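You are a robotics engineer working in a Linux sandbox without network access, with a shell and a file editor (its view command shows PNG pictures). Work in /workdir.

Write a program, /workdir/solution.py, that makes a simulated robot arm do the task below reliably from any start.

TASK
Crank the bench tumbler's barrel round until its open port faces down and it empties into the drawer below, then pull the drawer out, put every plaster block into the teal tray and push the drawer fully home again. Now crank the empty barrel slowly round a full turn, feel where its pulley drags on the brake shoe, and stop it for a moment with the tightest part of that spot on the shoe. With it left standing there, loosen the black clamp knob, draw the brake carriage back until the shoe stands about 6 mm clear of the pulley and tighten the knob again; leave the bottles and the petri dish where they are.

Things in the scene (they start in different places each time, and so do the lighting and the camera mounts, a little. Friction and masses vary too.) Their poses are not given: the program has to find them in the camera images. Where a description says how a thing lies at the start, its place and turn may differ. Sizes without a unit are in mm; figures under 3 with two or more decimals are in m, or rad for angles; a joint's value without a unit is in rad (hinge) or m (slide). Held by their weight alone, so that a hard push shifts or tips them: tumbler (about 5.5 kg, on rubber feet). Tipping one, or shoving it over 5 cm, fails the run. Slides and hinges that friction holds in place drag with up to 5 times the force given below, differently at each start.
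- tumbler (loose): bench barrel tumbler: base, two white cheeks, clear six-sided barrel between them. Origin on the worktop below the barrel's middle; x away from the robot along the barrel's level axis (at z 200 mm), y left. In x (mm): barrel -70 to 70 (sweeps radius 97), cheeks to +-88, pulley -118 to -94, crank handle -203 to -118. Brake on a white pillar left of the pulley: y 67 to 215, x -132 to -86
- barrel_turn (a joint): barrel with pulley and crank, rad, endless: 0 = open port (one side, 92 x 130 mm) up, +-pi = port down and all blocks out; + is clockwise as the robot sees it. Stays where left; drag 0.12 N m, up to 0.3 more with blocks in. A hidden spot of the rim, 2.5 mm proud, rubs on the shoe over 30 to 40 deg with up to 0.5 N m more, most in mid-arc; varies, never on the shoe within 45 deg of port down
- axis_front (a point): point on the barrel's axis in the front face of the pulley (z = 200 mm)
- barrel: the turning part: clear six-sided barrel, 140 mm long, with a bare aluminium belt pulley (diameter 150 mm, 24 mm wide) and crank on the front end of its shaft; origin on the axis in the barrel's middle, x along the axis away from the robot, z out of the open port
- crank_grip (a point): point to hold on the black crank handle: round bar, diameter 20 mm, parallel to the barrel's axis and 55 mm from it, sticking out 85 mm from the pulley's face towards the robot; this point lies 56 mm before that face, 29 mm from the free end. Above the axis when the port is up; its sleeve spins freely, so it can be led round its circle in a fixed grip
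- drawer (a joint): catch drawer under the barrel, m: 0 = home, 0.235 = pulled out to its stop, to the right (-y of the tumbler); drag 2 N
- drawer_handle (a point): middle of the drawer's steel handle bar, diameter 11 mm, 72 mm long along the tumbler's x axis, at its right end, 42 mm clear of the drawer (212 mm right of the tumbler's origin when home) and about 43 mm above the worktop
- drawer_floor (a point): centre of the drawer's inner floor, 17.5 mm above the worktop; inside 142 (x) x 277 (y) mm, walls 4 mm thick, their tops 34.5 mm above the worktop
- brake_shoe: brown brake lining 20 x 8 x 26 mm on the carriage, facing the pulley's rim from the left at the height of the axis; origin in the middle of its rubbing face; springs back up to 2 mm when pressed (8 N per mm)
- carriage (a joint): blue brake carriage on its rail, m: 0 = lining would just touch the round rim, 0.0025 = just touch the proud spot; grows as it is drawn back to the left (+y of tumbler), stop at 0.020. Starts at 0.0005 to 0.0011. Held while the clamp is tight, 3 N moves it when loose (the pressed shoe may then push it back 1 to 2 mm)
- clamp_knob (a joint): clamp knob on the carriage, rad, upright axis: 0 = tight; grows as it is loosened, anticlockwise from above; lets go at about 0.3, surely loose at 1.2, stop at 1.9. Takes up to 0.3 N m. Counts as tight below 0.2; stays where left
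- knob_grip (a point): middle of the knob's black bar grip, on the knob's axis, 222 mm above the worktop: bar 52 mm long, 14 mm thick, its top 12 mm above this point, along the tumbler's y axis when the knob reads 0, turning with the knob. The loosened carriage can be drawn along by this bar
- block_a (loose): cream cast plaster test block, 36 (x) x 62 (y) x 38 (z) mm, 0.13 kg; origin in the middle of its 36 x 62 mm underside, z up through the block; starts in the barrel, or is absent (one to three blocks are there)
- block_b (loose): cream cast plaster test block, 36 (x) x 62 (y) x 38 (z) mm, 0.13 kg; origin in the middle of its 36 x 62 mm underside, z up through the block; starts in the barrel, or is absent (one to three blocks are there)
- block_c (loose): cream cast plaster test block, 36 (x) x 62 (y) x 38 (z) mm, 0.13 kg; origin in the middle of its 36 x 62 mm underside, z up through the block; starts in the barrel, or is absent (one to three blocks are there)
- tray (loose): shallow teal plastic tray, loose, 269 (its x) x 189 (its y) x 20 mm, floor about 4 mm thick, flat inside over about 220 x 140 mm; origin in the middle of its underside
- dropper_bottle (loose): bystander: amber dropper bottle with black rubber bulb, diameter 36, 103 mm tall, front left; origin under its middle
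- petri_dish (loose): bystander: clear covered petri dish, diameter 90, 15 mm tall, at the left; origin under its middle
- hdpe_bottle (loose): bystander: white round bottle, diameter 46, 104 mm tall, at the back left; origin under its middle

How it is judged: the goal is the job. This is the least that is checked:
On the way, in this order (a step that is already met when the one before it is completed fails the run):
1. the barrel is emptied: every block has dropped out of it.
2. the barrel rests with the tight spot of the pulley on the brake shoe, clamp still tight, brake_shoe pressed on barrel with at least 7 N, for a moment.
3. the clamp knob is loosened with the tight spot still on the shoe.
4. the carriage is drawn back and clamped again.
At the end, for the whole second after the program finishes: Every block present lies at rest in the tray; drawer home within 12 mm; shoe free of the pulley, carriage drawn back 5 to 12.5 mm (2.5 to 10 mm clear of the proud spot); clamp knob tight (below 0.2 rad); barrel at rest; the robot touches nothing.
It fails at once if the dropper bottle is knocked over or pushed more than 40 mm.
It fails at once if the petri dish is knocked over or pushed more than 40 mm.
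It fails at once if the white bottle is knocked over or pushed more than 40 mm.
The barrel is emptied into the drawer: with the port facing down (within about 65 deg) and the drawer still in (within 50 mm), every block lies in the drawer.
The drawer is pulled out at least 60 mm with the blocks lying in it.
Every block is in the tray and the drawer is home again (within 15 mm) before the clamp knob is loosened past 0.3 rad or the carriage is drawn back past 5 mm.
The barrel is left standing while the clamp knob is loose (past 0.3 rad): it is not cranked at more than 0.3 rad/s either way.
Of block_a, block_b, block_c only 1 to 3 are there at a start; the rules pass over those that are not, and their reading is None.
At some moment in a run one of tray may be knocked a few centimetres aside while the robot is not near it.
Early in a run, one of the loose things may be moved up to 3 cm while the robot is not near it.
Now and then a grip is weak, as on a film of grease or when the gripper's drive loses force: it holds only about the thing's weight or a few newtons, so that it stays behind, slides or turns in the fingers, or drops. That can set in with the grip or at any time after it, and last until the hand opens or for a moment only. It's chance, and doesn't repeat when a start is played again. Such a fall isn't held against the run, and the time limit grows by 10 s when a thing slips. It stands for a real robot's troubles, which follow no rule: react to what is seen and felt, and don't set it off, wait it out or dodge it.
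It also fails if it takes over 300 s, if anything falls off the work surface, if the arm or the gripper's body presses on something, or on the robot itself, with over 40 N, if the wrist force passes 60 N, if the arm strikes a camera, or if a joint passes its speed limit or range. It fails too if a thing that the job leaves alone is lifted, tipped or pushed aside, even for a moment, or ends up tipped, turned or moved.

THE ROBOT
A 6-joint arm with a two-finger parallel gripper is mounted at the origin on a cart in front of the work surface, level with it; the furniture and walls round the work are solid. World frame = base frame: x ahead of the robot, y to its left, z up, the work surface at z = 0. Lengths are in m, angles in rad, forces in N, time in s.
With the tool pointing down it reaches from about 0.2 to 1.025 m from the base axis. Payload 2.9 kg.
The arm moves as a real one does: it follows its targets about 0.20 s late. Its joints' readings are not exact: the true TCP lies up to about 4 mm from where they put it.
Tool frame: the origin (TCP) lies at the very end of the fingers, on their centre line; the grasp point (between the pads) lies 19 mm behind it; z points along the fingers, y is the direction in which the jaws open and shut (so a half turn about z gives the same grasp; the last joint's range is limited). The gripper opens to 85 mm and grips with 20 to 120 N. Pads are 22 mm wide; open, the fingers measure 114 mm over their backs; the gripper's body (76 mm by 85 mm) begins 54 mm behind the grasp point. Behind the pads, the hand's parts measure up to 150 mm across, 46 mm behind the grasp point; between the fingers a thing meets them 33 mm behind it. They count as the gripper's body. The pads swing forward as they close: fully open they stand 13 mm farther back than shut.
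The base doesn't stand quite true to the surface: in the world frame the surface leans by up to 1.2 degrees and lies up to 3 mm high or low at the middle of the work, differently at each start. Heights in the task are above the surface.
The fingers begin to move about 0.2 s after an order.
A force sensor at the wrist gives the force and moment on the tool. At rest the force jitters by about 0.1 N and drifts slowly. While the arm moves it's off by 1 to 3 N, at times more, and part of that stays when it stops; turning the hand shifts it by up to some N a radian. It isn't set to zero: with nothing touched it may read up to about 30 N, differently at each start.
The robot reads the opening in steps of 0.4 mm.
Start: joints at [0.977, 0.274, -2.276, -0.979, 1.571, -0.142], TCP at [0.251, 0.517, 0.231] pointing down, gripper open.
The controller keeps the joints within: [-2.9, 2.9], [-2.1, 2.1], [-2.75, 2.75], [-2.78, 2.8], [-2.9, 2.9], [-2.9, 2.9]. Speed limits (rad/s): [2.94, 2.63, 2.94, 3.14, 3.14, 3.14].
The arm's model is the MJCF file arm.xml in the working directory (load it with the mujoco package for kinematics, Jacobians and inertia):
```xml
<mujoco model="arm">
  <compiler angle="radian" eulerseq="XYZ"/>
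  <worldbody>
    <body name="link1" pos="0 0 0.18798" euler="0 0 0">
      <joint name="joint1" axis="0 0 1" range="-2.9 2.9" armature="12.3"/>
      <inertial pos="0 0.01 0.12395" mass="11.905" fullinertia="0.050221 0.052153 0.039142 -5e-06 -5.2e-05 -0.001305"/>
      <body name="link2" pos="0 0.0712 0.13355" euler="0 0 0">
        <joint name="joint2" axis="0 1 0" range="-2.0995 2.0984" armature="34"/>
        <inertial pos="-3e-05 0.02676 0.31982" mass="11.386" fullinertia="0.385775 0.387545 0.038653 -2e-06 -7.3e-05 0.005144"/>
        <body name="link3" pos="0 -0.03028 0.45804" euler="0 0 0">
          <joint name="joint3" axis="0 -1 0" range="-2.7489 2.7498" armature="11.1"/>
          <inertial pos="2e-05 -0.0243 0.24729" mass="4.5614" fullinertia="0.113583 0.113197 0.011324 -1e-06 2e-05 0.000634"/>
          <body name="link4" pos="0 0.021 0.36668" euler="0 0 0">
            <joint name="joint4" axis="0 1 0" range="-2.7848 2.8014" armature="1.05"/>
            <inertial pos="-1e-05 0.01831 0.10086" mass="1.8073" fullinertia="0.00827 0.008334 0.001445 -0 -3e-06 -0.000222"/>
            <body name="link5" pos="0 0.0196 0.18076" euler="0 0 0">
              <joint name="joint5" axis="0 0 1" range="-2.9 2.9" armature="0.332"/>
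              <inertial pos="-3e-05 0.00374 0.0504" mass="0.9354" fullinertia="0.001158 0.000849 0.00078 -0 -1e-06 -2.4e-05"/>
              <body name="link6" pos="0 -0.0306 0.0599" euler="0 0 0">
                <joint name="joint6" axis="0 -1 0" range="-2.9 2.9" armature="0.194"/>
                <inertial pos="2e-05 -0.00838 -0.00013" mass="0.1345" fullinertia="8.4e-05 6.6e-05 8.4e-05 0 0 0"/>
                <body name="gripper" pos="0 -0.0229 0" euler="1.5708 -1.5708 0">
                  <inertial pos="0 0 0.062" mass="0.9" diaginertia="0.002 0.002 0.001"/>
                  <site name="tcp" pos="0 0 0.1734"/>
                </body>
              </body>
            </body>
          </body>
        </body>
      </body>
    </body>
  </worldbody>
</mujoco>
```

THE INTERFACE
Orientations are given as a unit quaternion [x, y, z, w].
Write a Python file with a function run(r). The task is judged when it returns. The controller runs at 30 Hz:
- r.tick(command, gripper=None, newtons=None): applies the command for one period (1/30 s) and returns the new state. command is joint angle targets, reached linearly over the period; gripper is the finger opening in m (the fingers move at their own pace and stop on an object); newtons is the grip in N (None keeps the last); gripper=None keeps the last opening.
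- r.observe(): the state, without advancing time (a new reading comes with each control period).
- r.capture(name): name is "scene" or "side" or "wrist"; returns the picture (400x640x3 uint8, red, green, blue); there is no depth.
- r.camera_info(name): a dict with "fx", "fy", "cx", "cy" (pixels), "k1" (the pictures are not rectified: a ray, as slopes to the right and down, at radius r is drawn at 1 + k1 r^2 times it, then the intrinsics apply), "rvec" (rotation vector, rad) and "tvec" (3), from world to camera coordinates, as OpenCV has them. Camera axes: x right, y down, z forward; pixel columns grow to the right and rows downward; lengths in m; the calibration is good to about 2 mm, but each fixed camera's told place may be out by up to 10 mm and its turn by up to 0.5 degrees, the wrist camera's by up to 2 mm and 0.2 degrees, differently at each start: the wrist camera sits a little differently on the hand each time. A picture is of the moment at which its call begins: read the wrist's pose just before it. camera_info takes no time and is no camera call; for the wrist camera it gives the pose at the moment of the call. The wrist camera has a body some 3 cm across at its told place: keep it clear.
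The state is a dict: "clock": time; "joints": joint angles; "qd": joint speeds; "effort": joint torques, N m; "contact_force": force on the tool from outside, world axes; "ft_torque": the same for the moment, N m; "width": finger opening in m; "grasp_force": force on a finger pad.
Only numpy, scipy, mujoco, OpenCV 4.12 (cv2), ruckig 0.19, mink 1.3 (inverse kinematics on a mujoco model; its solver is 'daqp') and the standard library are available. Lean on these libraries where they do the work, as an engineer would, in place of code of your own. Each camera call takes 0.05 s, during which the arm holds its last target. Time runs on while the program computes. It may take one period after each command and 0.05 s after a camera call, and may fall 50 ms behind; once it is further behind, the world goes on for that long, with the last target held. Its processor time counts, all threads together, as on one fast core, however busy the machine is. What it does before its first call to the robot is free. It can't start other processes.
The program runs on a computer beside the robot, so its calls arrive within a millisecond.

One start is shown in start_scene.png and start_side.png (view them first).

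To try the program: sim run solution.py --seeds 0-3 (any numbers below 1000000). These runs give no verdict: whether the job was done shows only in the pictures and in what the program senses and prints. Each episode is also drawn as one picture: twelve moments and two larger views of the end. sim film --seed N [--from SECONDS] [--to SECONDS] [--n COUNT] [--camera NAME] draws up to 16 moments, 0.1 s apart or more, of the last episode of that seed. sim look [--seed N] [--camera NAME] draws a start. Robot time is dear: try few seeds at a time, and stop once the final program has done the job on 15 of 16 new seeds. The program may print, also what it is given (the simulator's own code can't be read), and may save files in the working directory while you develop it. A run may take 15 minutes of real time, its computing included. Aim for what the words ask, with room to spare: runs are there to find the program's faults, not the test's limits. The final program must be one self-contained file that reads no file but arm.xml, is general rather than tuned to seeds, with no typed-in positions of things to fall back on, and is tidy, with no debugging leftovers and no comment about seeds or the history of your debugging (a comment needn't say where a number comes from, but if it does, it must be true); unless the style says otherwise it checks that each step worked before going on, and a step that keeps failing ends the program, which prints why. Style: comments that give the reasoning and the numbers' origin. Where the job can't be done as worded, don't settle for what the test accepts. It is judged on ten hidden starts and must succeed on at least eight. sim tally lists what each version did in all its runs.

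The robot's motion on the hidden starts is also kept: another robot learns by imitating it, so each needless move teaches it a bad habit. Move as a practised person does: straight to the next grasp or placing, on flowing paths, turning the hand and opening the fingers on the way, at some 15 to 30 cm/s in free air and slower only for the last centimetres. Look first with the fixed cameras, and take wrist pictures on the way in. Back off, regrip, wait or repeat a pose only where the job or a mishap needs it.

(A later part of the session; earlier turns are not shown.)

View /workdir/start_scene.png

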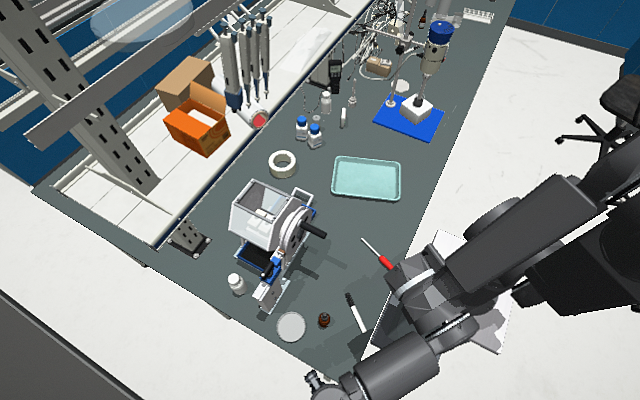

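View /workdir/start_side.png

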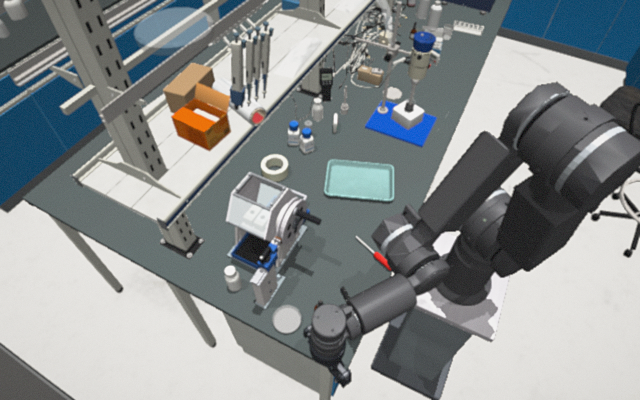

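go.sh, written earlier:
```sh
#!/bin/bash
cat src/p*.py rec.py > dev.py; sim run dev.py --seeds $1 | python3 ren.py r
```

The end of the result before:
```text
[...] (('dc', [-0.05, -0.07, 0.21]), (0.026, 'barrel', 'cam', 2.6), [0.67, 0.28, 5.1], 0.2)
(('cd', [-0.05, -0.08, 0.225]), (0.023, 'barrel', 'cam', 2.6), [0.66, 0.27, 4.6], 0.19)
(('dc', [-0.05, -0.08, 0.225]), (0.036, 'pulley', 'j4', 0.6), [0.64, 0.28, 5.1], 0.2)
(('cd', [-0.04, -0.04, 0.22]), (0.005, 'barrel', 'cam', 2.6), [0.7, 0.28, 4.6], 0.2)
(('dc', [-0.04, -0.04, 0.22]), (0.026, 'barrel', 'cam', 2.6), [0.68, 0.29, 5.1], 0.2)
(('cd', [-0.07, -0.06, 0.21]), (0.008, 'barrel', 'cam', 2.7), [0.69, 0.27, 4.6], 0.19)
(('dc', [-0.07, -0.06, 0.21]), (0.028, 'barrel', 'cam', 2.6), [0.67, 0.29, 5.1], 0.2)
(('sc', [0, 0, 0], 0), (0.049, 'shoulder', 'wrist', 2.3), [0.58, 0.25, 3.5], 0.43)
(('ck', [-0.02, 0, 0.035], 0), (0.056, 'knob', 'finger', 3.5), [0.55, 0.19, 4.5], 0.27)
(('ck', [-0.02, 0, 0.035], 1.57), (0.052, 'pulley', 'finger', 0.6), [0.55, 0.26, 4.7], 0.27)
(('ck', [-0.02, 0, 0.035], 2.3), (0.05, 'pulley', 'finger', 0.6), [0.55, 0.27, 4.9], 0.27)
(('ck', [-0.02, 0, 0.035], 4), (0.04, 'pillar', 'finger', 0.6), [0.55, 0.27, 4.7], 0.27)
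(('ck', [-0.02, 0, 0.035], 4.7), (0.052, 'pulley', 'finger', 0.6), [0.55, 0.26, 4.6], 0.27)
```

```bash
cd /workdir && cat go.sh rec.py && cat src/p0.py src/p1.py src/p2.py
```

```bash
cd /workdir && cat src/p3.py src/p4.py
```

```bash
cd /workdir && cat src/p5.py src/p6.py
```

```bash
cd /workdir && cat a.py col.py lib.py sheet.py prof.py pl.py; ls -la . data
```

```text
#!/bin/bash
cat src/p*.py rec.py > dev.py; sim run dev.py --seeds $1 | python3 ren.py r

# ---- development recorder
import pickle as _pk, os as _os, traceback as _tb
class _Rec:
    def __init__(s,r):
        s.r=r; f='data/t%d_%d.pkl'%(time.time()*1000,_os.getpid()); s.f=open(f,'wb',buffering=0); print('FILE',f); s.st=r.observe()
    def put(s,*a): s.f.write(_pk.dumps(a))
    def observe(s): return s.r.observe()
    def camera_info(s,n): return s.r.camera_info(n)
    def capture(s,n):
        i=s.r.camera_info(n); st=s.r.observe(); im=s.r.capture(n); s.put('P',n,i,im,st); return im
    def tick(s,q,g=None,n=None):
        s.st=s.r.tick(q,g,n); s.put('T',np.array(q),g,n,s.st); return s.st
_run=run
def note(*a):
    _R.put('N',_R.st['clock'],*a)
def run(r):
    global _R,print
    _R=_Rec(r); _p=print
    np.set_printoptions(precision=4,suppress=True,linewidth=170)
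    def print(*a): _p('%.1f'%_R.st['clock'],*a)
    try: _run(_R)
    except Exception: _p(_tb.format_exc())
"""Empty the bench tumbler into its drawer, move the blocks to the tray and set the brake shoe clear.

Every thing is found by fitting its known outline to the pictures: roughly with the fixed cameras, then
finely with the wrist camera on the way in.  The wrist camera shares the arm's joint errors, so a thing
is always measured again in the posture that will grip it.  Whenever the hand holds a part of the
tumbler it gives way to the forces across that part's path.
"""
import functools
import itertools
import time

import cv2
import mink
import mujoco
import numpy as np
import ruckig
from scipy.ndimage import gaussian_filter1d
from scipy.spatial.transform import Rotation

cv2.setNumThreads(1)  # the time of all threads is charged, so more threads gain nothing

DT = 1 / 30
X, Y, Z = np.eye(3)


class Failure(Exception):
    """A step that cannot be made to work; the text says why."""


# ---------------------------------------------------------------------------------------------- geometry

def turn(rotvec):
    return cv2.Rodrigues(np.asarray(rotvec, float))[0]


def wrap(angle):
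    return (angle + np.pi) % (2 * np.pi) - np.pi


def unit(v):
    return v / np.linalg.norm(v)


def box(xs, ys, zs):
    """Corners of a box whose extents are given in mm."""
    return np.array(list(itertools.product(xs, ys, zs))) / 1000


def disc(centre, radius, normal, n=16):
    """Corners of a polygon that stands for a circle, in mm, square to one of the axes."""
    a = np.arange(n)[:, None] * 2 * np.pi / n
    ring = np.cos(a) * np.roll(normal, 1) + np.sin(a) * np.roll(normal, 2)
    return (np.array(centre) + radius * ring) / 1000


class Frame:
    """A rigid placing, from the six numbers x, y, z, lean about x, lean about y, yaw."""

    def __init__(self, p):
        self.p = np.array(p[:6], float)
        self.origin = self.p[:3]
        self.R = turn([p[3], p[4], 0]) @ turn(p[5] * Z)

    def __call__(self, points):
        return np.asarray(points) @ self.R.T + self.origin

    def local(self, points):
        return (np.asarray(points) - self.origin) @ self.R


# ------------------------------------------------------------------------------------------------ vision

def plaster(r, g, b):
    """Bright and not cool in colour, scaled so that 100 parts a shaded block from the bench and the drawer's floor.

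    Those fill most of a picture and so set its median.  The cue is capped to hide the shadows on a block.
    """
    cue = r - 3 * np.maximum(g - r, 0) - 2 * np.maximum(b - r, 0)
    return np.clip(cue * 60 / max(np.percentile(cue[:260:4, ::4], 60), 35), 60, 140).astype(np.float32)


# Colour cues, each high on the parts it is named for.
CUES = {
    "bright": lambda r, g, b: (r + g + b) / 3,
    "dark": lambda r, g, b: -(r + g + b) / 3,
    "blue": lambda r, g, b: b - (r + g) / 2,
    "teal": lambda r, g, b: g - r - np.maximum(b - g, 0),
    "not teal": lambda r, g, b: r - g + np.maximum(b - g, 0),
    "plaster": plaster,
}
# The levels at which a cue says "surely not" and "surely".
CUE_LEVELS = {"blue": (15, 45), "dark": (-75, -45), "bright": (95, 135), "teal": (17, 27), "not teal": (-27, -17)}


class View:
    """A picture with its camera's calibration."""

    def __init__(self, image, info):
        self.image = image
        self.R, self.t = turn(info["rvec"]), np.asarray(info["tvec"], float)
        self.eye = -self.R.T @ self.t
        self.focal = np.array([info["fx"], info["fy"]])
        self.centre = np.array([info["cx"], info["cy"]])
        self.k1 = info["k1"]
        self.clear = np.ones(image.shape[:2], np.float32)  # 0 where the hand hides the scene
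        self.cues = {}

    def cue(self, name):
        if name not in self.cues:
            self.cues[name] = CUES[name](*cv2.split(self.image.astype(np.float32)))
        return self.cues[name]

    def project(self, points):
        c = points @ self.R.T + self.t
        s = np.clip(c[..., :2] / np.maximum(c[..., 2:], 1e-3), -2, 2)
        return s * (1 + self.k1 * (s * s).sum(-1, keepdims=True)) * self.focal + self.centre

    def on_level(self, pixels, z):
        """Where the rays of these pixels meet the level plane at height z."""
        seen = s = (np.asarray(pixels, float) - self.centre) / self.focal
        for _ in range(4):
            s = seen / (1 + self.k1 * (s * s).sum(-1, keepdims=True))
        ray = np.concatenate([s, np.ones_like(s[..., :1])], -1) @ self.R
        return self.eye + ray * (z - self.eye[2]) / ray[..., 2:]


def sample(image, pixels):
    """An image's values at an n x m x 2 array of pixels; 0 outside it."""
    return cv2.remap(image, pixels.astype(np.float32), None, cv2.INTER_LINEAR)


def search(views, marks, around, xs, ys, yaws, blur):
    """The frame, among these shifts and turns of `around`, that puts the most marks on their colours.

    marks maps cues to spots in the frame, in mm.  Returns the frame and the share of the marks that agree.
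    """
    shifts = np.array(list(itertools.product(xs, ys, [0])))
    frames = [Frame(np.r_[around.p[:5], around.p[5] + yaw]) for yaw in yaws]
    score = np.zeros((len(frames), len(shifts)))
    for view, (cue, spots) in itertools.product(views, marks.items()):
        no, yes = CUE_LEVELS[cue]
        like = cv2.GaussianBlur(np.clip((view.cue(cue) - no) / (yes - no), 0, 1), (0, 0), blur)
        vote = (like - 0.5) * view.clear  # what is out of sight speaks neither for nor against
        for i, frame in enumerate(frames):
            score[i] += sample(vote, view.project(frame(np.array(spots) / 1000) + shifts[:, None])).mean(axis=1)
    i, j = np.unravel_index(score.argmax(), score.shape)
    return Frame(frames[i].p + np.r_[shifts[j], 0, 0, 0]), 0.5 + score.max() / (len(views) * len(marks))


def find_edges(view, cue, corners, reach):
    """Walk round the convex outline of projected corners and look across it for the cue's outward drop.

    Returns for each station in sight its two corners, its place between them, the outward normal, how
    far out the edge lies, and whether there is one.
    """
    a = cv2.convexHull(corners.astype(np.float32), returnPoints=False)[:, 0]
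    b = np.roll(a, -1)
    side = corners[b] - corners[a]
    length = np.linalg.norm(side, axis=1) + 1e-9
    ends = np.cumsum(length)
    along = np.linspace(0, ends[-1], int(np.clip(ends[-1] / 4, 12, 150)), endpoint=False) + 0.5
    k = np.minimum(np.searchsorted(ends, along), len(a) - 1)
    share = 1 - (ends[k] - along) / length[k]
    normal = side[k, ::-1] * [1, -1] / length[k, None]
    station = corners[a[k]] + share[:, None] * side[k]
    steps = np.arange(-reach - 2, reach + 3)
    line = station[:, None] + steps[:, None] * normal[:, None]
    profile = sample(view.cue(cue), line)
    drop = profile[:, :-2] - profile[:, 2:]
    # Of two like edges the nearer is the likelier.
    best = 1 + np.argmax(drop[:, 1:-1] / (1 + (steps[2:-2] / reach) ** 2), axis=1)
    before, peak, after = (drop[np.arange(len(best)), best + i] for i in (-1, 0, 1))
    offset = steps[best + 1] + 0.5 * (before - after) / np.minimum(before - 2 * peak + after, -1e-6)
    found = (peak > 10) & (peak >= before) & (peak >= after)  # 10 grey levels: well above the noise
    keep = sample(view.clear, line).min(axis=1) > 0.99
    return tuple(v[keep] for v in (a[k], b[k], share, normal, offset, found))


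def fit_outlines(views, model, start, spread, reaches=(8, 5, 3, 2), pace=lambda: None):
    """Adjust a model's parameters until its outlines lie on the pictures' edges.

    model(parameters) lists convex parts as (cue, corners in the world).  spread says how far each
    parameter may be from its start (0 holds it); reaches are the search lengths of the rounds, in pixels.
    Returns the parameters and, for each part, the share of its outline in sight that met an edge.
    """
    start, spread = np.array(start, float), np.array(spread, float)
    free = np.flatnonzero(spread)
    x = start.copy()
    for reach in reaches:
        parts = model(x)
        nudged = [x + 1e-4 * (np.arange(len(x)) == i) for i in free]
        corners = np.array([np.vstack([c for _, c in p]) for p in [parts, *map(model, nudged)]])
        first = np.cumsum([0] + [len(c) for _, c in parts])
        rows, misses = [], []
        met, tried = np.zeros((2, len(parts)))
        for view in views:
            pixels = view.project(corners)
            slope = (pixels[1:] - pixels[0]) / 1e-4 * spread[free, None, None]
            for i, (cue, _) in enumerate(parts):
                a, b, share, normal, offset, found = find_edges(view, cue, pixels[0, first[i]:first[i + 1]], reach)
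                moved = slope[:, first[i] + a] * (1 - share[:, None]) + slope[:, first[i] + b] * share[:, None]
                rows.append((moved * normal).sum(-1).T[found])
                misses.append(offset[found])
                met[i] += np.sum(found & (np.abs(offset) < 1.5))
                tried[i] += len(found)
            pace()
        # One Gauss-Newton step, reweighted so that the edges of other things drop out.
        J, miss = np.vstack(rows), np.concatenate(misses)
        drift = (x - start)[free] / spread[free]
        step = np.zeros(len(free))
        for scale in (reach, reach / 2, reach / 3, reach / 4):
            weighted = J.T / (1 + ((miss - J @ step) / scale) ** 2) ** 2
            step = np.linalg.solve(weighted @ J + np.eye(len(free)), weighted @ miss - drift)
        x[free] += step * spread[free]
    return x, met / np.maximum(tried, 1)


# ----------------------------------------------------------------------------------------------- tumbler
# Sizes are in the tumbler's frame.  Those the task does not give were measured in wrist pictures.

CRANK_RADIUS = 0.055
CRANK_AXIS = np.array([-0.178, 0, 0.200])  # 4 mm outside the given grip point: the free end clears the palm
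DRAWER_TRAVEL = 0.235
DRAWER_HANDLE = np.array([0, -0.212, 0.043])
DRAWER_FLOOR_Z, DRAWER_RIM_Z = 0.0175, 0.0345
CARRIAGE_START = 0.0008
KNOB = np.array([-0.106, 0.150, 0.222])  # with the carriage at 0

# Spots of sure colour (mm), enough to tell the tumbler from the clutter in a picture.
TUMBLER_MARKS = {
    "blue": [(-122, y, 190) for y in (125, 140, 155, 168)] + [(-110, 113, 213), (-116, 113, 200)]
    + [(x, 116, 32) for x in (-30, 0, 30, 60)] + [(-75, y, 26) for y in (-150, -110, 105)],
    "dark": [(-106, y, 228) for y in (132, 145, 158)] + [(x, 0, 255) for x in (-140, -165, -190)]
    + [(0, 95, 18), (40, 95, 18), (0, -130, 18)],
    "bright": [(-106, 190, 176), (-106, 208, 176), (-122, 155, 80), (-122, 200, 80), (-122, 176, 140),
               (-118, 62, 215), (-118, -62, 215), (-88, 0, 50)] + [(x, 73, 242) for x in (-45, 0, 45)],
}


def spoke(angle):
    """Direction from the barrel's axis to the crank handle."""
    return np.array([0, -np.sin(angle), np.cos(angle)])


DRAWER_OUTLINE = box((-75, 75), (-167, 118), (12.5, 34.5))


def carriage_outlines(travel):
    return [box((-123, -89), (117, 171), (166, 195)) + travel * Y,
            box((-117, -95), (103, 123), (184, 213.5)) + travel * Y]


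def pulley_outlines(angle):
    """The five dark holes in the pulley's face, and last the crank handle, which stands on the sixth place."""
    axis = np.array([0, 0, 200])
    holes = [disc(axis - 118 * X + 42 * spoke(angle + k * np.pi / 3), 11, X) for k in range(1, 6)]
    ends = [disc(axis + x * X + 55 * spoke(angle), 9.5, X) for x in (-202, -122)]
    return holes + [np.vstack(ends)]


FRONT_DISCS = [disc((-121, 0, 200), 20.5, X, 24), disc((-122, 176, 50), 5, X), disc((-122, 176, 110), 5, X)]


def front_model(p):
    """The tumbler from the crank's side; p is its frame, then the barrel's turn and the drawer's travel."""
    frame = Frame(p)
    return ([("dark", frame(c)) for c in pulley_outlines(p[6]) + FRONT_DISCS]
            + [("blue", frame(c)) for c in carriage_outlines(CARRIAGE_START) + [DRAWER_OUTLINE - p[7] * Y]])


def search_barrel_turn(view, frame):
    """The barrel's turn, in -pi to pi, that puts the pulley's holes and the handle on the darkest pixels."""
    angles = np.radians(np.arange(-180, 180, 4))
    spots = [[x * X + 0.2 * Z + CRANK_RADIUS * spoke(a) for x in np.linspace(-0.125, -0.195, 5)]
             + [-0.118 * X + 0.2 * Z + 0.042 * spoke(a + k * np.pi / 3) for k in range(1, 6)] for a in angles]
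    grey = np.where(view.clear > 0, view.cue("bright"), np.float32(90))
    darkness = sample(np.maximum(120 - cv2.GaussianBlur(grey, (0, 0), 3), 0), view.project(frame(spots)))
    return angles[darkness.sum(axis=1).argmax()]


def locate_tumbler(views):
    """Search the bench within the arm's reach in the fixed cameras' pictures; good to about 15 mm."""
    rough, _ = search(views, TUMBLER_MARKS, Frame(np.zeros(6)), np.arange(0.35, 0.9, 0.014),
                      np.arange(-0.4, 0.4, 0.014), np.radians(np.arange(-24, 25, 8)), 3)
    near = np.arange(-0.02, 0.021, 0.004)
    frame, share = search(views, TUMBLER_MARKS, rough, near, near, np.radians(np.arange(-8, 9, 2)), 1.2)
    if share < 0.4:
        raise Failure("the fixed cameras do not show the tumbler")
    return frame


def measure_front(view, guess, first, pace):
    """The tumbler's frame and the barrel's turn from a wrist picture of the pulley, or None.

    At first the drawer is home and helps to find the lean; later the lean is known and the drawer may stand out.
    """
    near = np.arange(-0.048, 0.049, 0.004)  # it may have been moved 30 mm since the fixed cameras saw it
    guess, _ = search([view], TUMBLER_MARKS, guess, near, near, [-0.06, 0, 0.06] if first else [0], 4)
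    pace()
    lean, drawer = (0.015, 0) if first else (0.0003, 0.003)
    p, met = fit_outlines([view], front_model, np.r_[guess.p, search_barrel_turn(view, guess), 0],
                          [0.01, 0.01, 0.005, lean, lean, 0.06, 0.15, drawer], (14, 10, 6, 4, 3, 2), pace)
    return (Frame(p), p[6]) if np.sum(met[:5] > 0.6) >= 3 and met[5] > 0.3 else None


DRAWER_END = np.array([(x, -165, 34) for x in (-60, -50, -15, 0, 15, 50, 60)]) / 1000  # on its right wall


def measure_drawer(view, home, travel, pace):
    """The drawer's frame (the tumbler's, shifted by the travel) from a wrist picture, or None.

    It is sought round the expected travel first, then all along its slide.  Its lean is the tumbler's,
    which the picture of the drawer's end alone shows less well.
    """
    for travels in ([travel], np.arange(0, DRAWER_TRAVEL + 0.004, 0.003)):
        frames = [Frame(np.r_[home(-t * Y), home.p[3:]]) for t in travels]
        ends = np.array([frame(DRAWER_END) for frame in frames])
        blue = sample(cv2.GaussianBlur(view.cue("blue"), (0, 0), 2) * view.clear, view.project(ends))
        start = frames[blue.sum(axis=1).argmax()].p
        p, met = fit_outlines([view], lambda p: [("blue", Frame(p)(DRAWER_OUTLINE))], start,
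                              [0.005, 0.01, 0.003, 0, 0, 0.01], (14, 9, 5, 3, 2), pace)
        end = Frame(p)(DRAWER_END)
        if met[0] > 0.25 and np.median(sample(view.cue("blue"), view.project(end[None]))) > 20:
            return Frame(p)
    return None


KNOB_BAR = np.vstack([disc((0, y, z), 6.8, Z) for y in (-19.3, 19.3) for z in (-9, 12)])
KNOB_BOSS, KNOB_DOT = disc((0, 0, -12.5), 14, Z), disc((0, 18, 13), 3.8, Z)
RAIL_END = box((-121, -91), (195, 221.5), (170,))


def brake_model(p):
    """The brake from above; p is the tumbler's frame, then the carriage's travel and the knob's turn."""
    frame = Frame(p)
    dot, bar, boss = (frame(c @ turn(p[7] * Z).T + KNOB + p[6] * Y) for c in (KNOB_DOT, KNOB_BAR, KNOB_BOSS))
    return ([("bright", dot), ("dark", bar), ("dark", boss), ("bright", frame(RAIL_END))]
            + [("blue", frame(c)) for c in carriage_outlines(p[6])])


def measure_brake(view, guess, travel, knob, touched, pace):
    """The tumbler's frame, the carriage's travel and the knob's turn from a wrist picture, or None.

    Until the brake has been touched its travel and turn are known, and it is the frame that is sought.
    Afterwards the frame is known closely, and they are read against it and the end of the rail.
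    """
    if touched:
        tries = [np.r_[guess.p, t, k] for t in np.arange(0, 0.0201, 0.002) for k in np.arange(0, 1.95, 0.1)]
        spread, reaches = [0.001, 0.001, 0.001, 0, 0, 0.005, 0.01, 0.3], (6, 4, 3, 2)
    else:
        near = np.arange(-0.014, 0.0141, 0.002)
        tries = [np.r_[guess.p + [x, y, 0, 0, 0, 0], travel, knob] for x in near for y in near]
        spread, reaches = [0.005, 0.005, 0.004, 0, 0, 0.01, 0, 0.02], (8, 6, 4, 3, 2)
    # Start where the knob's white dot lies between two black spots of its bar.
    bar = np.array([(0, 18, 13), (0, 9, 12), (0, 0, 12), (0, -12, 12), (0, -22, 12), (0, 24, 12)]) / 1000
    spots = np.array([Frame(p)(bar @ turn(p[7] * Z).T + KNOB + p[6] * Y) for p in tries])
    grey = sample(cv2.GaussianBlur(view.cue("bright"), (0, 0), 1.5), view.project(spots))
    start = tries[np.argmax(grey[:, 0] - 2 * grey[:, 1:].mean(axis=1))]
    pace()
    p, met = fit_outlines([view], brake_model, start, spread, reaches, pace)
    return (Frame(p), p[6], p[7]) if met[0] > 0.6 and met[1] > 0.35 else None
```

```text

# --------------------------------------------------------------------------------------- tray and blocks

TRAY_HALF = np.array([0.1345, 0.0945])
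TRAY_FLAT = np.array([0.110, 0.070])
TRAY_FLOOR_Z, TRAY_RIM_Z = 0.004, 0.020
TRAY_RIM = np.vstack([disc((x, y, 19), 23, Z) for x in (-111.5, 111.5) for y in (-71.5, 71.5)])


def tray_ring(outside):
    """Spots along the tray's four sides, so many mm outside its rim."""
    return ([(s * (134.5 + outside), y, 19) for s in (-1, 1) for y in (-60, -20, 20, 60)]
            + [(x, s * (94.5 + outside), 19) for s in (-1, 1) for x in (-100, -50, 0, 50, 100)])


TRAY_MARKS = {"teal": tray_ring(-9), "not teal": tray_ring(9)}


def measure_tray(views, guess, pace, height=0.0):
    """The tray's frame, within some 70 mm of the guess, or None; `height` is how far its height may be out."""
    start = guess
    for _ in range(2):
        p, met = fit_outlines(views, lambda p: [("teal", Frame(p)(TRAY_RIM))], start.p,
                              [0.01, 0.01, height, 0, 0, 0.05], (12, 8, 5, 3, 2), pace)
        if met[0] > 0.45:
            return Frame(p)
        near = np.arange(-0.07, 0.071, 0.007)
        start, _ = search(views, TRAY_MARKS, guess, near, near, np.radians(np.arange(-20, 21, 5)), 2)
        pace()
    return None


def locate_tray(views):
    """Search the bench within the arm's reach in the fixed cameras' pictures."""
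    rough, _ = search(views, TRAY_MARKS, Frame(np.zeros(6)), np.arange(0.2, 0.9, 0.02), np.arange(-0.6, 0.5, 0.02),
                      np.radians(np.arange(0, 180, 15)), 2.5)
    tray = measure_tray(views, rough, lambda: None)
    if tray is None:
        raise Failure("the fixed cameras do not show the tray")
    return tray


def box_distance(points, low, high):
    """Signed distance of points from an upright box."""
    out = np.maximum(np.array(low) - points, points - np.array(high))
    return np.linalg.norm(np.maximum(out, 0), axis=-1) + np.minimum(out.max(axis=-1), 0)


class Block:
    """A plaster block's centre and orientation."""

    HALF = np.array([0.018, 0.031, 0.019])
    CORNERS = box((-18, 18), (-31, 31), (-19, 19))
    SHAPE = (CORNERS - 0.002 * np.sign(CORNERS) * (1 - np.eye(3)[:, None])).reshape(-1, 3)  # its edges are rounded
    DOT = disc((0, 0, 19), 7.7, Z)  # the dark mark on a 36 x 62 face

    def __init__(self, centre, R):
        self.centre, self.R = centre, R

    def __call__(self, points):
        return points @ self.R.T + self.centre

    def distance(self, points):
        return box_distance((points - self.centre) @ self.R, -self.HALF, self.HALF)

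    def silhouette(self, view):
        mask = np.zeros(view.clear.shape, np.uint8)
        cv2.fillConvexPoly(mask, cv2.convexHull(view.project(self(self.SHAPE)).round().astype(np.int32)), 1)
        return (mask > 0) & (view.clear > 0)


def plaster_mask(view):
    """The pixels that could be a block's, its dark mark included."""
    if "mask" not in view.cues:
        mask = cv2.morphologyEx((view.cue("plaster") > 100).astype(np.uint8), cv2.MORPH_OPEN, np.ones((3, 3)))
        contours, family = cv2.findContours(mask, cv2.RETR_CCOMP, cv2.CHAIN_APPROX_SIMPLE)
        for i, contour in enumerate(contours):
            if family[0, i, 3] >= 0 and max(cv2.boundingRect(contour)[2:]) < 50:
                cv2.fillPoly(mask, [contour], 1)
        view.cues["mask"] = (mask > 0) & (view.clear > 0)
    return view.cues["mask"]


def fit_block(views, guess, flat, pace):
    """Fit a block to the pictures; returns it and a mark for the fit, 1 for a whole outline met and nothing spilt."""
    def block(p):
        return Block(p[:3], turn(p[3:]) @ guess.R)

    parts = [("plaster", Block.SHAPE)]
    if abs(guess.R[2, 2]) > 0.5:
        parts.append(("dark", Block.DOT * [1, 1, np.sign(guess.R[2, 2])]))
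    spread = [0.006, 0.006, 0, 0, 0, 0.2] if flat else [0.006, 0.006, 0.006, 0.2, 0.2, 0.2]
    p, met = fit_outlines(views, lambda p: [(cue, block(p)(corners)) for cue, corners in parts],
                          np.r_[guess.centre, 0, 0, 0], spread, (9, 5, 3, 2) if flat else (10, 8, 6, 4, 3, 2), pace)
    shapes = [block(p).silhouette(view) for view in views]
    spilt = sum(np.count_nonzero(shape & ~plaster_mask(view)) for shape, view in zip(shapes, views))
    return block(p), met[0] + 0.25 * met[1:].sum() - 3 * spilt / max(sum(map(np.count_nonzero, shapes)), 1)


def block_guesses(views, places, found, flat, pace):
    """The likeliest ways for one more block to lie over these places (spots on the ground, n x 3)."""
    if flat:  # on each of its three faces
        lies = [(np.eye(3), 0), (turn(np.pi / 2 * Y), 0), (turn(np.pi / 2 * X), 0)]
        yaws = np.radians(np.arange(0, 180, 12))
    else:  # on another block, or with an end or a side propped up
        lies = [(np.eye(3), 0.037)] + [(turn(a * X), 0) for a in (0.3, 0.7, 1.1)] + [(turn(a * Y), 0) for a in (0.4, 0.8)]
        yaws, places = np.radians(np.arange(0, 360, 20)), places[::2]
    stencil = np.array([c for c in itertools.product((-1, 0, 1), repeat=3) if np.count_nonzero(c) > 1])
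    stencil = stencil * (Block.HALF - 0.001)  # its corners and the middles of its edges
    maps = []
    for view in views:
        mask = plaster_mask(view)
        outside = cv2.distanceTransform((~mask & (view.clear > 0)).astype(np.uint8), cv2.DIST_L2, 3)
        inside = cv2.distanceTransform((mask | (view.clear == 0)).astype(np.uint8), cv2.DIST_L2, 3)
        for block in found:
            mask = mask & ~block.silhouette(view)
        # Slivers round a found block and the steel of the handle are too thin to be part of another block.
        mask = cv2.morphologyEx(mask.astype(np.uint8), cv2.MORPH_OPEN, np.ones((19, 19)))
        # A corner gains by lying on the plaster's border, or on plaster not yet explained, and loses outside it.
        gain = np.exp(-((outside + inside) / 4) ** 2) * view.clear + 0.4 * mask - np.minimum(outside / 5, 3)
        maps.append((gain.astype(np.float32), mask.astype(np.float32)))
    guesses = []
    for tipped, lift in lies:
        centres = places + (np.abs(tipped[2]) @ Block.HALF + lift) * Z
        fresh = sum(sample(mask, view.project(centres[None]))[0] for view, (_, mask) in zip(views, maps)) > 0.5
        for block in found:
            fresh &= block.distance(centres) > 0.012
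        centres = centres[fresh]
        if len(centres) == 0:
            continue
        for yaw in yaws:
            R = turn(yaw * Z) @ tipped
            spots = centres[:, None] + stencil @ R.T
            score = sum(sample(gain, view.project(spots)).sum(axis=1) for view, (gain, _) in zip(views, maps))
            guesses.append((score.max(), Block(centres[score.argmax()], R)))
        pace()
    return [block for _, block in sorted(guesses, key=lambda guess: -guess[0])[:4 if flat else 8]]


def find_blocks(views, places, pace, most=3):
    """The blocks over these places, the best seen first.  They are tried lying flat, then leaning or stacked."""
    found = []
    while len(found) < most:
        best, best_mark = None, 0.15
        for flat in (True, False):
            for guess in block_guesses(views, places, found, flat, pace):
                block, mark = fit_block(views, guess, flat, pace)
                if mark > best_mark + (0 if flat else 0.1) and all(
                        other.distance(block(0.8 * Block.CORNERS)).min() > 0 and other.distance(block.centre) > 0.012
                        for other in found):
                    best, best_mark = block, mark
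                if best_mark > 0.7:
                    break
            if best_mark > 0.55:
                break
        if best is None:
            break
        found.append(best)
    return found


# --------------------------------------------------------------------------------------------------- arm

FREE_SPEED, NEAR_SPEED = 0.27, 0.08
TURN_ARM = 0.2  # in timing a move, a radian of the wrist counts as this much travel
JOINT_SPEEDS = np.array([2.94, 2.63, 2.94, 3.14, 3.14, 3.14])
JOINT_RANGES = np.array([2.9, 2.1, 2.75, 2.78, 2.9, 2.9])
GRASP_DEPTH = 0.019  # from the grasp point to the fingertips


def pad_setback(opening):
    """How far the fingertips stand behind the TCP: they swing on an arc, 13 mm back when fully open."""
    return 0.013 * (max(opening, 0) / 0.085) ** 2.3


def hand(heading, tilt=0.0):
    """A hand's orientation: pointing down with the camera towards `heading`, then tilted about the jaws' line."""
    return turn(heading * Z) @ turn(tilt * Y) @ np.diag([1.0, -1.0, -1.0])


class Ramp:
    """A jerk-limited run over a distance, from rest to rest."""

    def __init__(self, distance, speed, acceleration=0.9, jerk=5.0):
        order = ruckig.InputParameter(1)
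        order.target_position = [distance]
        order.max_velocity, order.max_acceleration, order.max_jerk = [speed], [acceleration], [jerk]
        self.path = ruckig.Trajectory(1)
        ruckig.Ruckig(1).calculate(order, self.path)
        self.duration = self.path.duration

    def __call__(self, t):
        return self.path.at_time(np.clip(t, 0, self.duration))[0][0]


class FrictionLead:
    """Adds to each joint's target the servo error that it takes to overcome the joint's friction.

    Left alone, a joint that reverses sticks until some 10 mrad of error have built up.  The TCP then strays
    by millimetres, which on the rigid crank is over 60 N.  The servo's integral term takes the friction
    over at times but stands still at others (in contact, in fast moves), so it is read from the efforts.
    The servo's figures come from its efforts in steps too small to move the joints, the friction from slow moves.
    """

    STIFFNESS = np.array([4533, 8605, 3875, 1679, 575, 406])  # N m / rad
    DAMPING = np.array([421, 652, 213, 51, 11.7, 7.3])  # N m s / rad
    FRICTION = np.array([16, 49, 18, 6.3, 2.3, 1.85])  # N m; 70 % more at 1 rad/s
    INTEGRAL_TIME, FILTER_TIME = 0.25, 0.0805  # s; targets pass a delay and two such filters
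    STEP, DELAY_STEPS = DT / 6, 7

    def __init__(self, state):
        self.clock = state["clock"]
        rest = np.array([state["joints"], np.zeros(6)])  # a target, and the part of it that is lead
        self.delayed = [rest] * self.DELAY_STEPS
        self.first = self.second = rest
        self.integral, self.error, self.sense = np.zeros((3, 6))
        self.integrating = 1.0

    def lead(self, step):
        self.sense = np.clip(self.sense + step / 1e-4, -1, 1)  # 0.2 mrad of travel make a reversal
        under_way = self.STEP * sum(self.delayed)[1] + self.FILTER_TIME * (self.first + self.second)[1]
        needed = self.FRICTION * (self.sense + 0.7 * step / DT) - self.integral
        return needed / self.STIFFNESS - self.integrating * under_way / self.INTEGRAL_TIME

    def follow(self, target, lead, state, gravity):
        """Run the servo's model up to this state, which followed on `target`."""
        elapsed, self.clock = state["clock"] - self.clock, state["clock"]
        last, new = self.delayed[-1], np.array([target, lead])
        share = 1 - np.exp(-self.STEP / self.FILTER_TIME)
        for k in range(1 - round(elapsed / self.STEP), 1):  # the last target is held until the final period
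            self.delayed.append(new + (last - new) * min(-k / 6, 1))
            first = self.first + share * ((self.delayed.pop(0) + self.delayed[0]) / 2 - self.first)
            self.first, self.second = first, self.second + share * ((first + self.first) / 2 - self.second)
        error = self.second[0] - state["joints"]
        slip = (self.first - self.second)[0] / self.FILTER_TIME - state["qd"]
        integral = state["effort"] - gravity - self.STIFFNESS * error - self.DAMPING * slip
        # Compare its growth with what the error would give; while the error is small the last finding stands.
        due = (error + self.error) / 2 * elapsed / self.INTEGRAL_TIME
        grown = (integral - self.integral) / self.STIFFNESS
        doubt = 6e-4 ** 2
        self.integrating = np.clip((due @ grown + doubt * self.integrating) / (due @ due + doubt), 0, 1)
        self.integral, self.error = integral, error

class Arm:
    """Moves the arm by legs that add up, so that a leg begun before the last has ended rounds the corner.

    A posture is the TCP's position, the pitch of the last long link, joint 5, and joint 1 less joint 6
    (the heading, when the hand points down).  Unlike a hand's orientation these stay regular where joint 5
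    passes zero, so the wrist can swing over to its other side while the TCP keeps to its path.
    """

    def __init__(self, robot):
        self.robot = robot
        self.model = mujoco.MjModel.from_xml_path("arm.xml")
        self.data = mujoco.MjData(self.model)
        self.ik = mink.Configuration(self.model)
        self.task = mink.FrameTask("tcp", "site", position_cost=1.0, orientation_cost=0.3)
        self.state = robot.observe()
        self.q = np.array(self.state["joints"])
        self.base = self.posture(self.q)  # where the finished legs have led
        self.legs = []
        self.now = 0.0
        self.friction = FrictionLead(self.state)
        self.opening, self.newtons = None, None
        self.bias = np.array(self.state["contact_force"])
        self.forces = [self.bias]
        self.ticked = time.process_time()

    # Kinematics

    def forward(self, q):
        self.data.qpos[:] = q
        mujoco.mj_kinematics(self.model, self.data)
        return self.data.site_xpos[0].copy(), self.data.site_xmat[0].reshape(3, 3).copy()

    def posture(self, q):
        return np.r_[self.forward(q)[0], q[1] - q[2] + q[3], q[4], q[0] - q[5]]

    def joints(self, posture, q):
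        """Newton's method on joints 1 to 3, from q; the wrist's joints follow from the posture."""
        q, J = q.copy(), np.zeros((3, 6))
        for _ in range(30):
            q[3:] = posture[3] - q[1] + q[2], posture[4], q[0] - posture[5]
            miss = posture[:3] - self.forward(q)[0]
            if np.linalg.norm(miss) < 1e-6:
                return q
            mujoco.mj_comPos(self.model, self.data)
            mujoco.mj_jacSite(self.model, self.data, J, None, 0)
            step = np.linalg.solve(np.c_[J[:, 0], J[:, 1] - J[:, 3], J[:, 2] + J[:, 3]], miss)
            q[:3] += step / max(1, np.abs(step).max() / 0.4)
        raise Failure(f"{np.round(posture[:3], 3)} is out of reach")

    def solve(self, position, R, flipped=False, q=None):
        """The posture for a hand's pose; flipped, the last long link comes from beyond the hand."""
        if q is None:
            bearing = np.arctan2(position[1], position[0])
            side = -1 if flipped else 1
            heading = bearing + wrap(np.arctan2(side * R[1, 0], side * R[0, 0]) - bearing + 0.14) - 0.14
            q = self.joints(np.r_[position, 4.1 if flipped else np.pi / 2, side * np.pi / 2, heading],
                            np.array([bearing, 0.4, -1.8, 0, 0, 0]))
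        self.ik.update(q)
        self.task.set_target(mink.SE3.from_rotation_and_translation(mink.SO3.from_matrix(R), np.asarray(position)))
        for _ in range(20):
            self.ik.integrate_inplace(mink.solve_ik(self.ik, [self.task], 1.0, "daqp", 1e-8, limits=[]), 1.0)
            if np.linalg.norm(self.task.compute_error(self.ik)) < 1e-5:
                return self.posture(self.ik.q)
        raise Failure(f"{np.round(position, 3)} is out of reach")

    # Sensing

    @property
    def tcp(self):
        return self.forward(self.state["joints"])[0]

    @property
    def width(self):
        return self.state["width"]

    @property
    def force(self):
        return self.state["contact_force"] - self.bias

    def tare(self):
        self.bias = np.mean(self.forces[-4:], axis=0)

    def look(self, camera="wrist"):
        info = self.robot.camera_info(camera)
        view = View(self.robot.capture(camera), info)
        self.ticked = time.process_time()
        if camera == "wrist":
            tcp, R = self.forward(self.state["joints"])
            half = self.width * 500
            back = pad_setback(self.width) * 1000
            parts = [box((-30, 20), (-45, 45), (-100, -80))]  # the hand as the picture shows it, with some margin
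            for s in (-1, 1):
                parts += [box((-13, 13), (s * (half - 2), s * (half + 9)), (-back - 40, 1 - back)),
                          box((-18, 18), (s * (half + 3), s * (half + 20)), (-back - 42, -back - 30)),
                          np.vstack([box((-19, 19), (s * (half + 2), s * (half + 28)), (-back - 42,)),
                                     box((-19, 19), (s * 5, s * 55), (-85,))])]
            for part in parts:
                cv2.fillConvexPoly(view.clear, cv2.convexHull(view.project(part @ R.T + tcp).astype(np.int32)), 0)
        return view

    # Moving

    @property
    def goal(self):
        return self.base + sum(leg[2] for leg in self.legs)

    @property
    def time_left(self):
        return max([start + ramp.duration - self.now for start, ramp, *_ in self.legs], default=0)

    def move(self, posture, speed=FREE_SPEED, overlap=0.0, bow=(0, 0, 0)):
        """Queue a leg to start `overlap` seconds before the last ends.

        With a bow it is half an ellipse whose middle lies that far off the straight line.
        """
        change = posture - self.goal
        travel, turning = np.linalg.norm(change[:3]), TURN_ARM * np.abs(change[3:]).max()
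        if np.any(bow):  # such a leg is fastest in its middle or at its ends
            length = max(np.pi / 2 * travel, np.pi * np.linalg.norm(bow), 1.25 * turning)
        else:
            length = max(travel, turning, 1e-6)
        ramp = Ramp(length, speed)
        start = self.now + max(self.time_left - min(overlap, ramp.duration), 0)
        self.legs.append((start, ramp, change, np.r_[bow, 0, 0, 0], length))

    def shift(self, by, speed=FREE_SPEED, overlap=0.0):
        """Queue a straight leg that keeps the hand's orientation."""
        q = self.joints(self.goal, self.q)
        position, R = self.forward(q)
        self.move(self.solve(position + by, R, q=q), speed, overlap)

    def jaws(self, opening, newtons=None):
        self.opening, self.newtons = opening, newtons

    def tick(self, rate=1.0):
        self.now += rate * DT
        posture = self.base.copy()
        for leg in list(self.legs):
            start, ramp, change, bow, length = leg
            s = ramp(self.now - start) / length
            posture += (1 - np.cos(np.pi * s)) / 2 * change + np.sin(np.pi * s) * bow if np.any(bow) else s * change
            if self.now >= start + ramp.duration:
                self.base = self.base + change
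                self.legs = [other for other in self.legs if other is not leg]
        q = self.joints(posture, self.q)
        if np.any(np.abs(q) > JOINT_RANGES - 0.01):
            raise Failure(f"the path at {np.round(posture[:3], 3)} leaves a joint's range")
        step = q - self.q
        self.q = self.q + step / max(1, np.max(np.abs(step) / (0.8 * JOINT_SPEEDS * DT)))
        lead = self.friction.lead(step)
        self.state = self.robot.tick(self.q + lead, self.opening, self.newtons)
        self.data.qpos[:], self.data.qvel[:] = self.state["joints"], self.state["qd"]
        mujoco.mj_forward(self.model, self.data)
        self.friction.follow(self.q + lead, lead, self.state, self.data.qfrc_bias)
        self.forces = self.forces[-9:] + [np.array(self.state["contact_force"])]
        self.ticked = time.process_time()

    def pace(self):
        """Called between pieces of computing, to keep the arm moving meanwhile."""
        if time.process_time() - self.ticked > 0.015:
            self.tick()

    def run(self, until=0.0):
        """Follow the queued legs until only `until` seconds of them are left."""
        while self.time_left > until:
            self.tick()

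    def wait(self, seconds):
        for _ in range(round(seconds / DT)):
            self.tick()

    def halt(self):
        """Slow to a stop on the path and drop the rest of it."""
        for rate in np.linspace(0.85, 0.1, 6):
            self.tick(rate)
        self.stop()

    def stop(self):
        """Drop the rest of the path at once, which the arm's own lag makes gentle enough at working speeds."""
        self.base, self.legs = self.posture(self.q), []

    def run_guarded(self, limit, linger):
        """Follow the queued legs to rest, unless the fingers meet something; returns whether they did not.

        The targets run 0.2 s ahead of the arm, so on contact they jump back to just behind where it is.
        """
        for _ in range(round((self.time_left + linger) / DT)):
            self.tick()
            tcp, R = self.forward(self.state["joints"])
            if -self.force @ R[:, 2] > limit:
                self.base, self.legs = self.posture(self.state["joints"]) - np.r_[0.002 * R[:, 2], 0, 0, 0], []
                self.wait(0.3)
                return False
        return True

    def give(self, *directions):
        """Yield for one period to the force along these directions; returns the shift.

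        The gain (m/s per N) is low because the arm follows 0.2 s late and the tumbler is stiff; forces
        within 1.5 N are the sensor's own error.
        """
        along = np.array(directions) @ self.force
        shift = np.clip(2.5e-4 * (along - np.clip(along, -1.5, 1.5)), -0.01, 0.01) @ np.array(directions) * DT
        self.base[:3] += shift
        return shift
```

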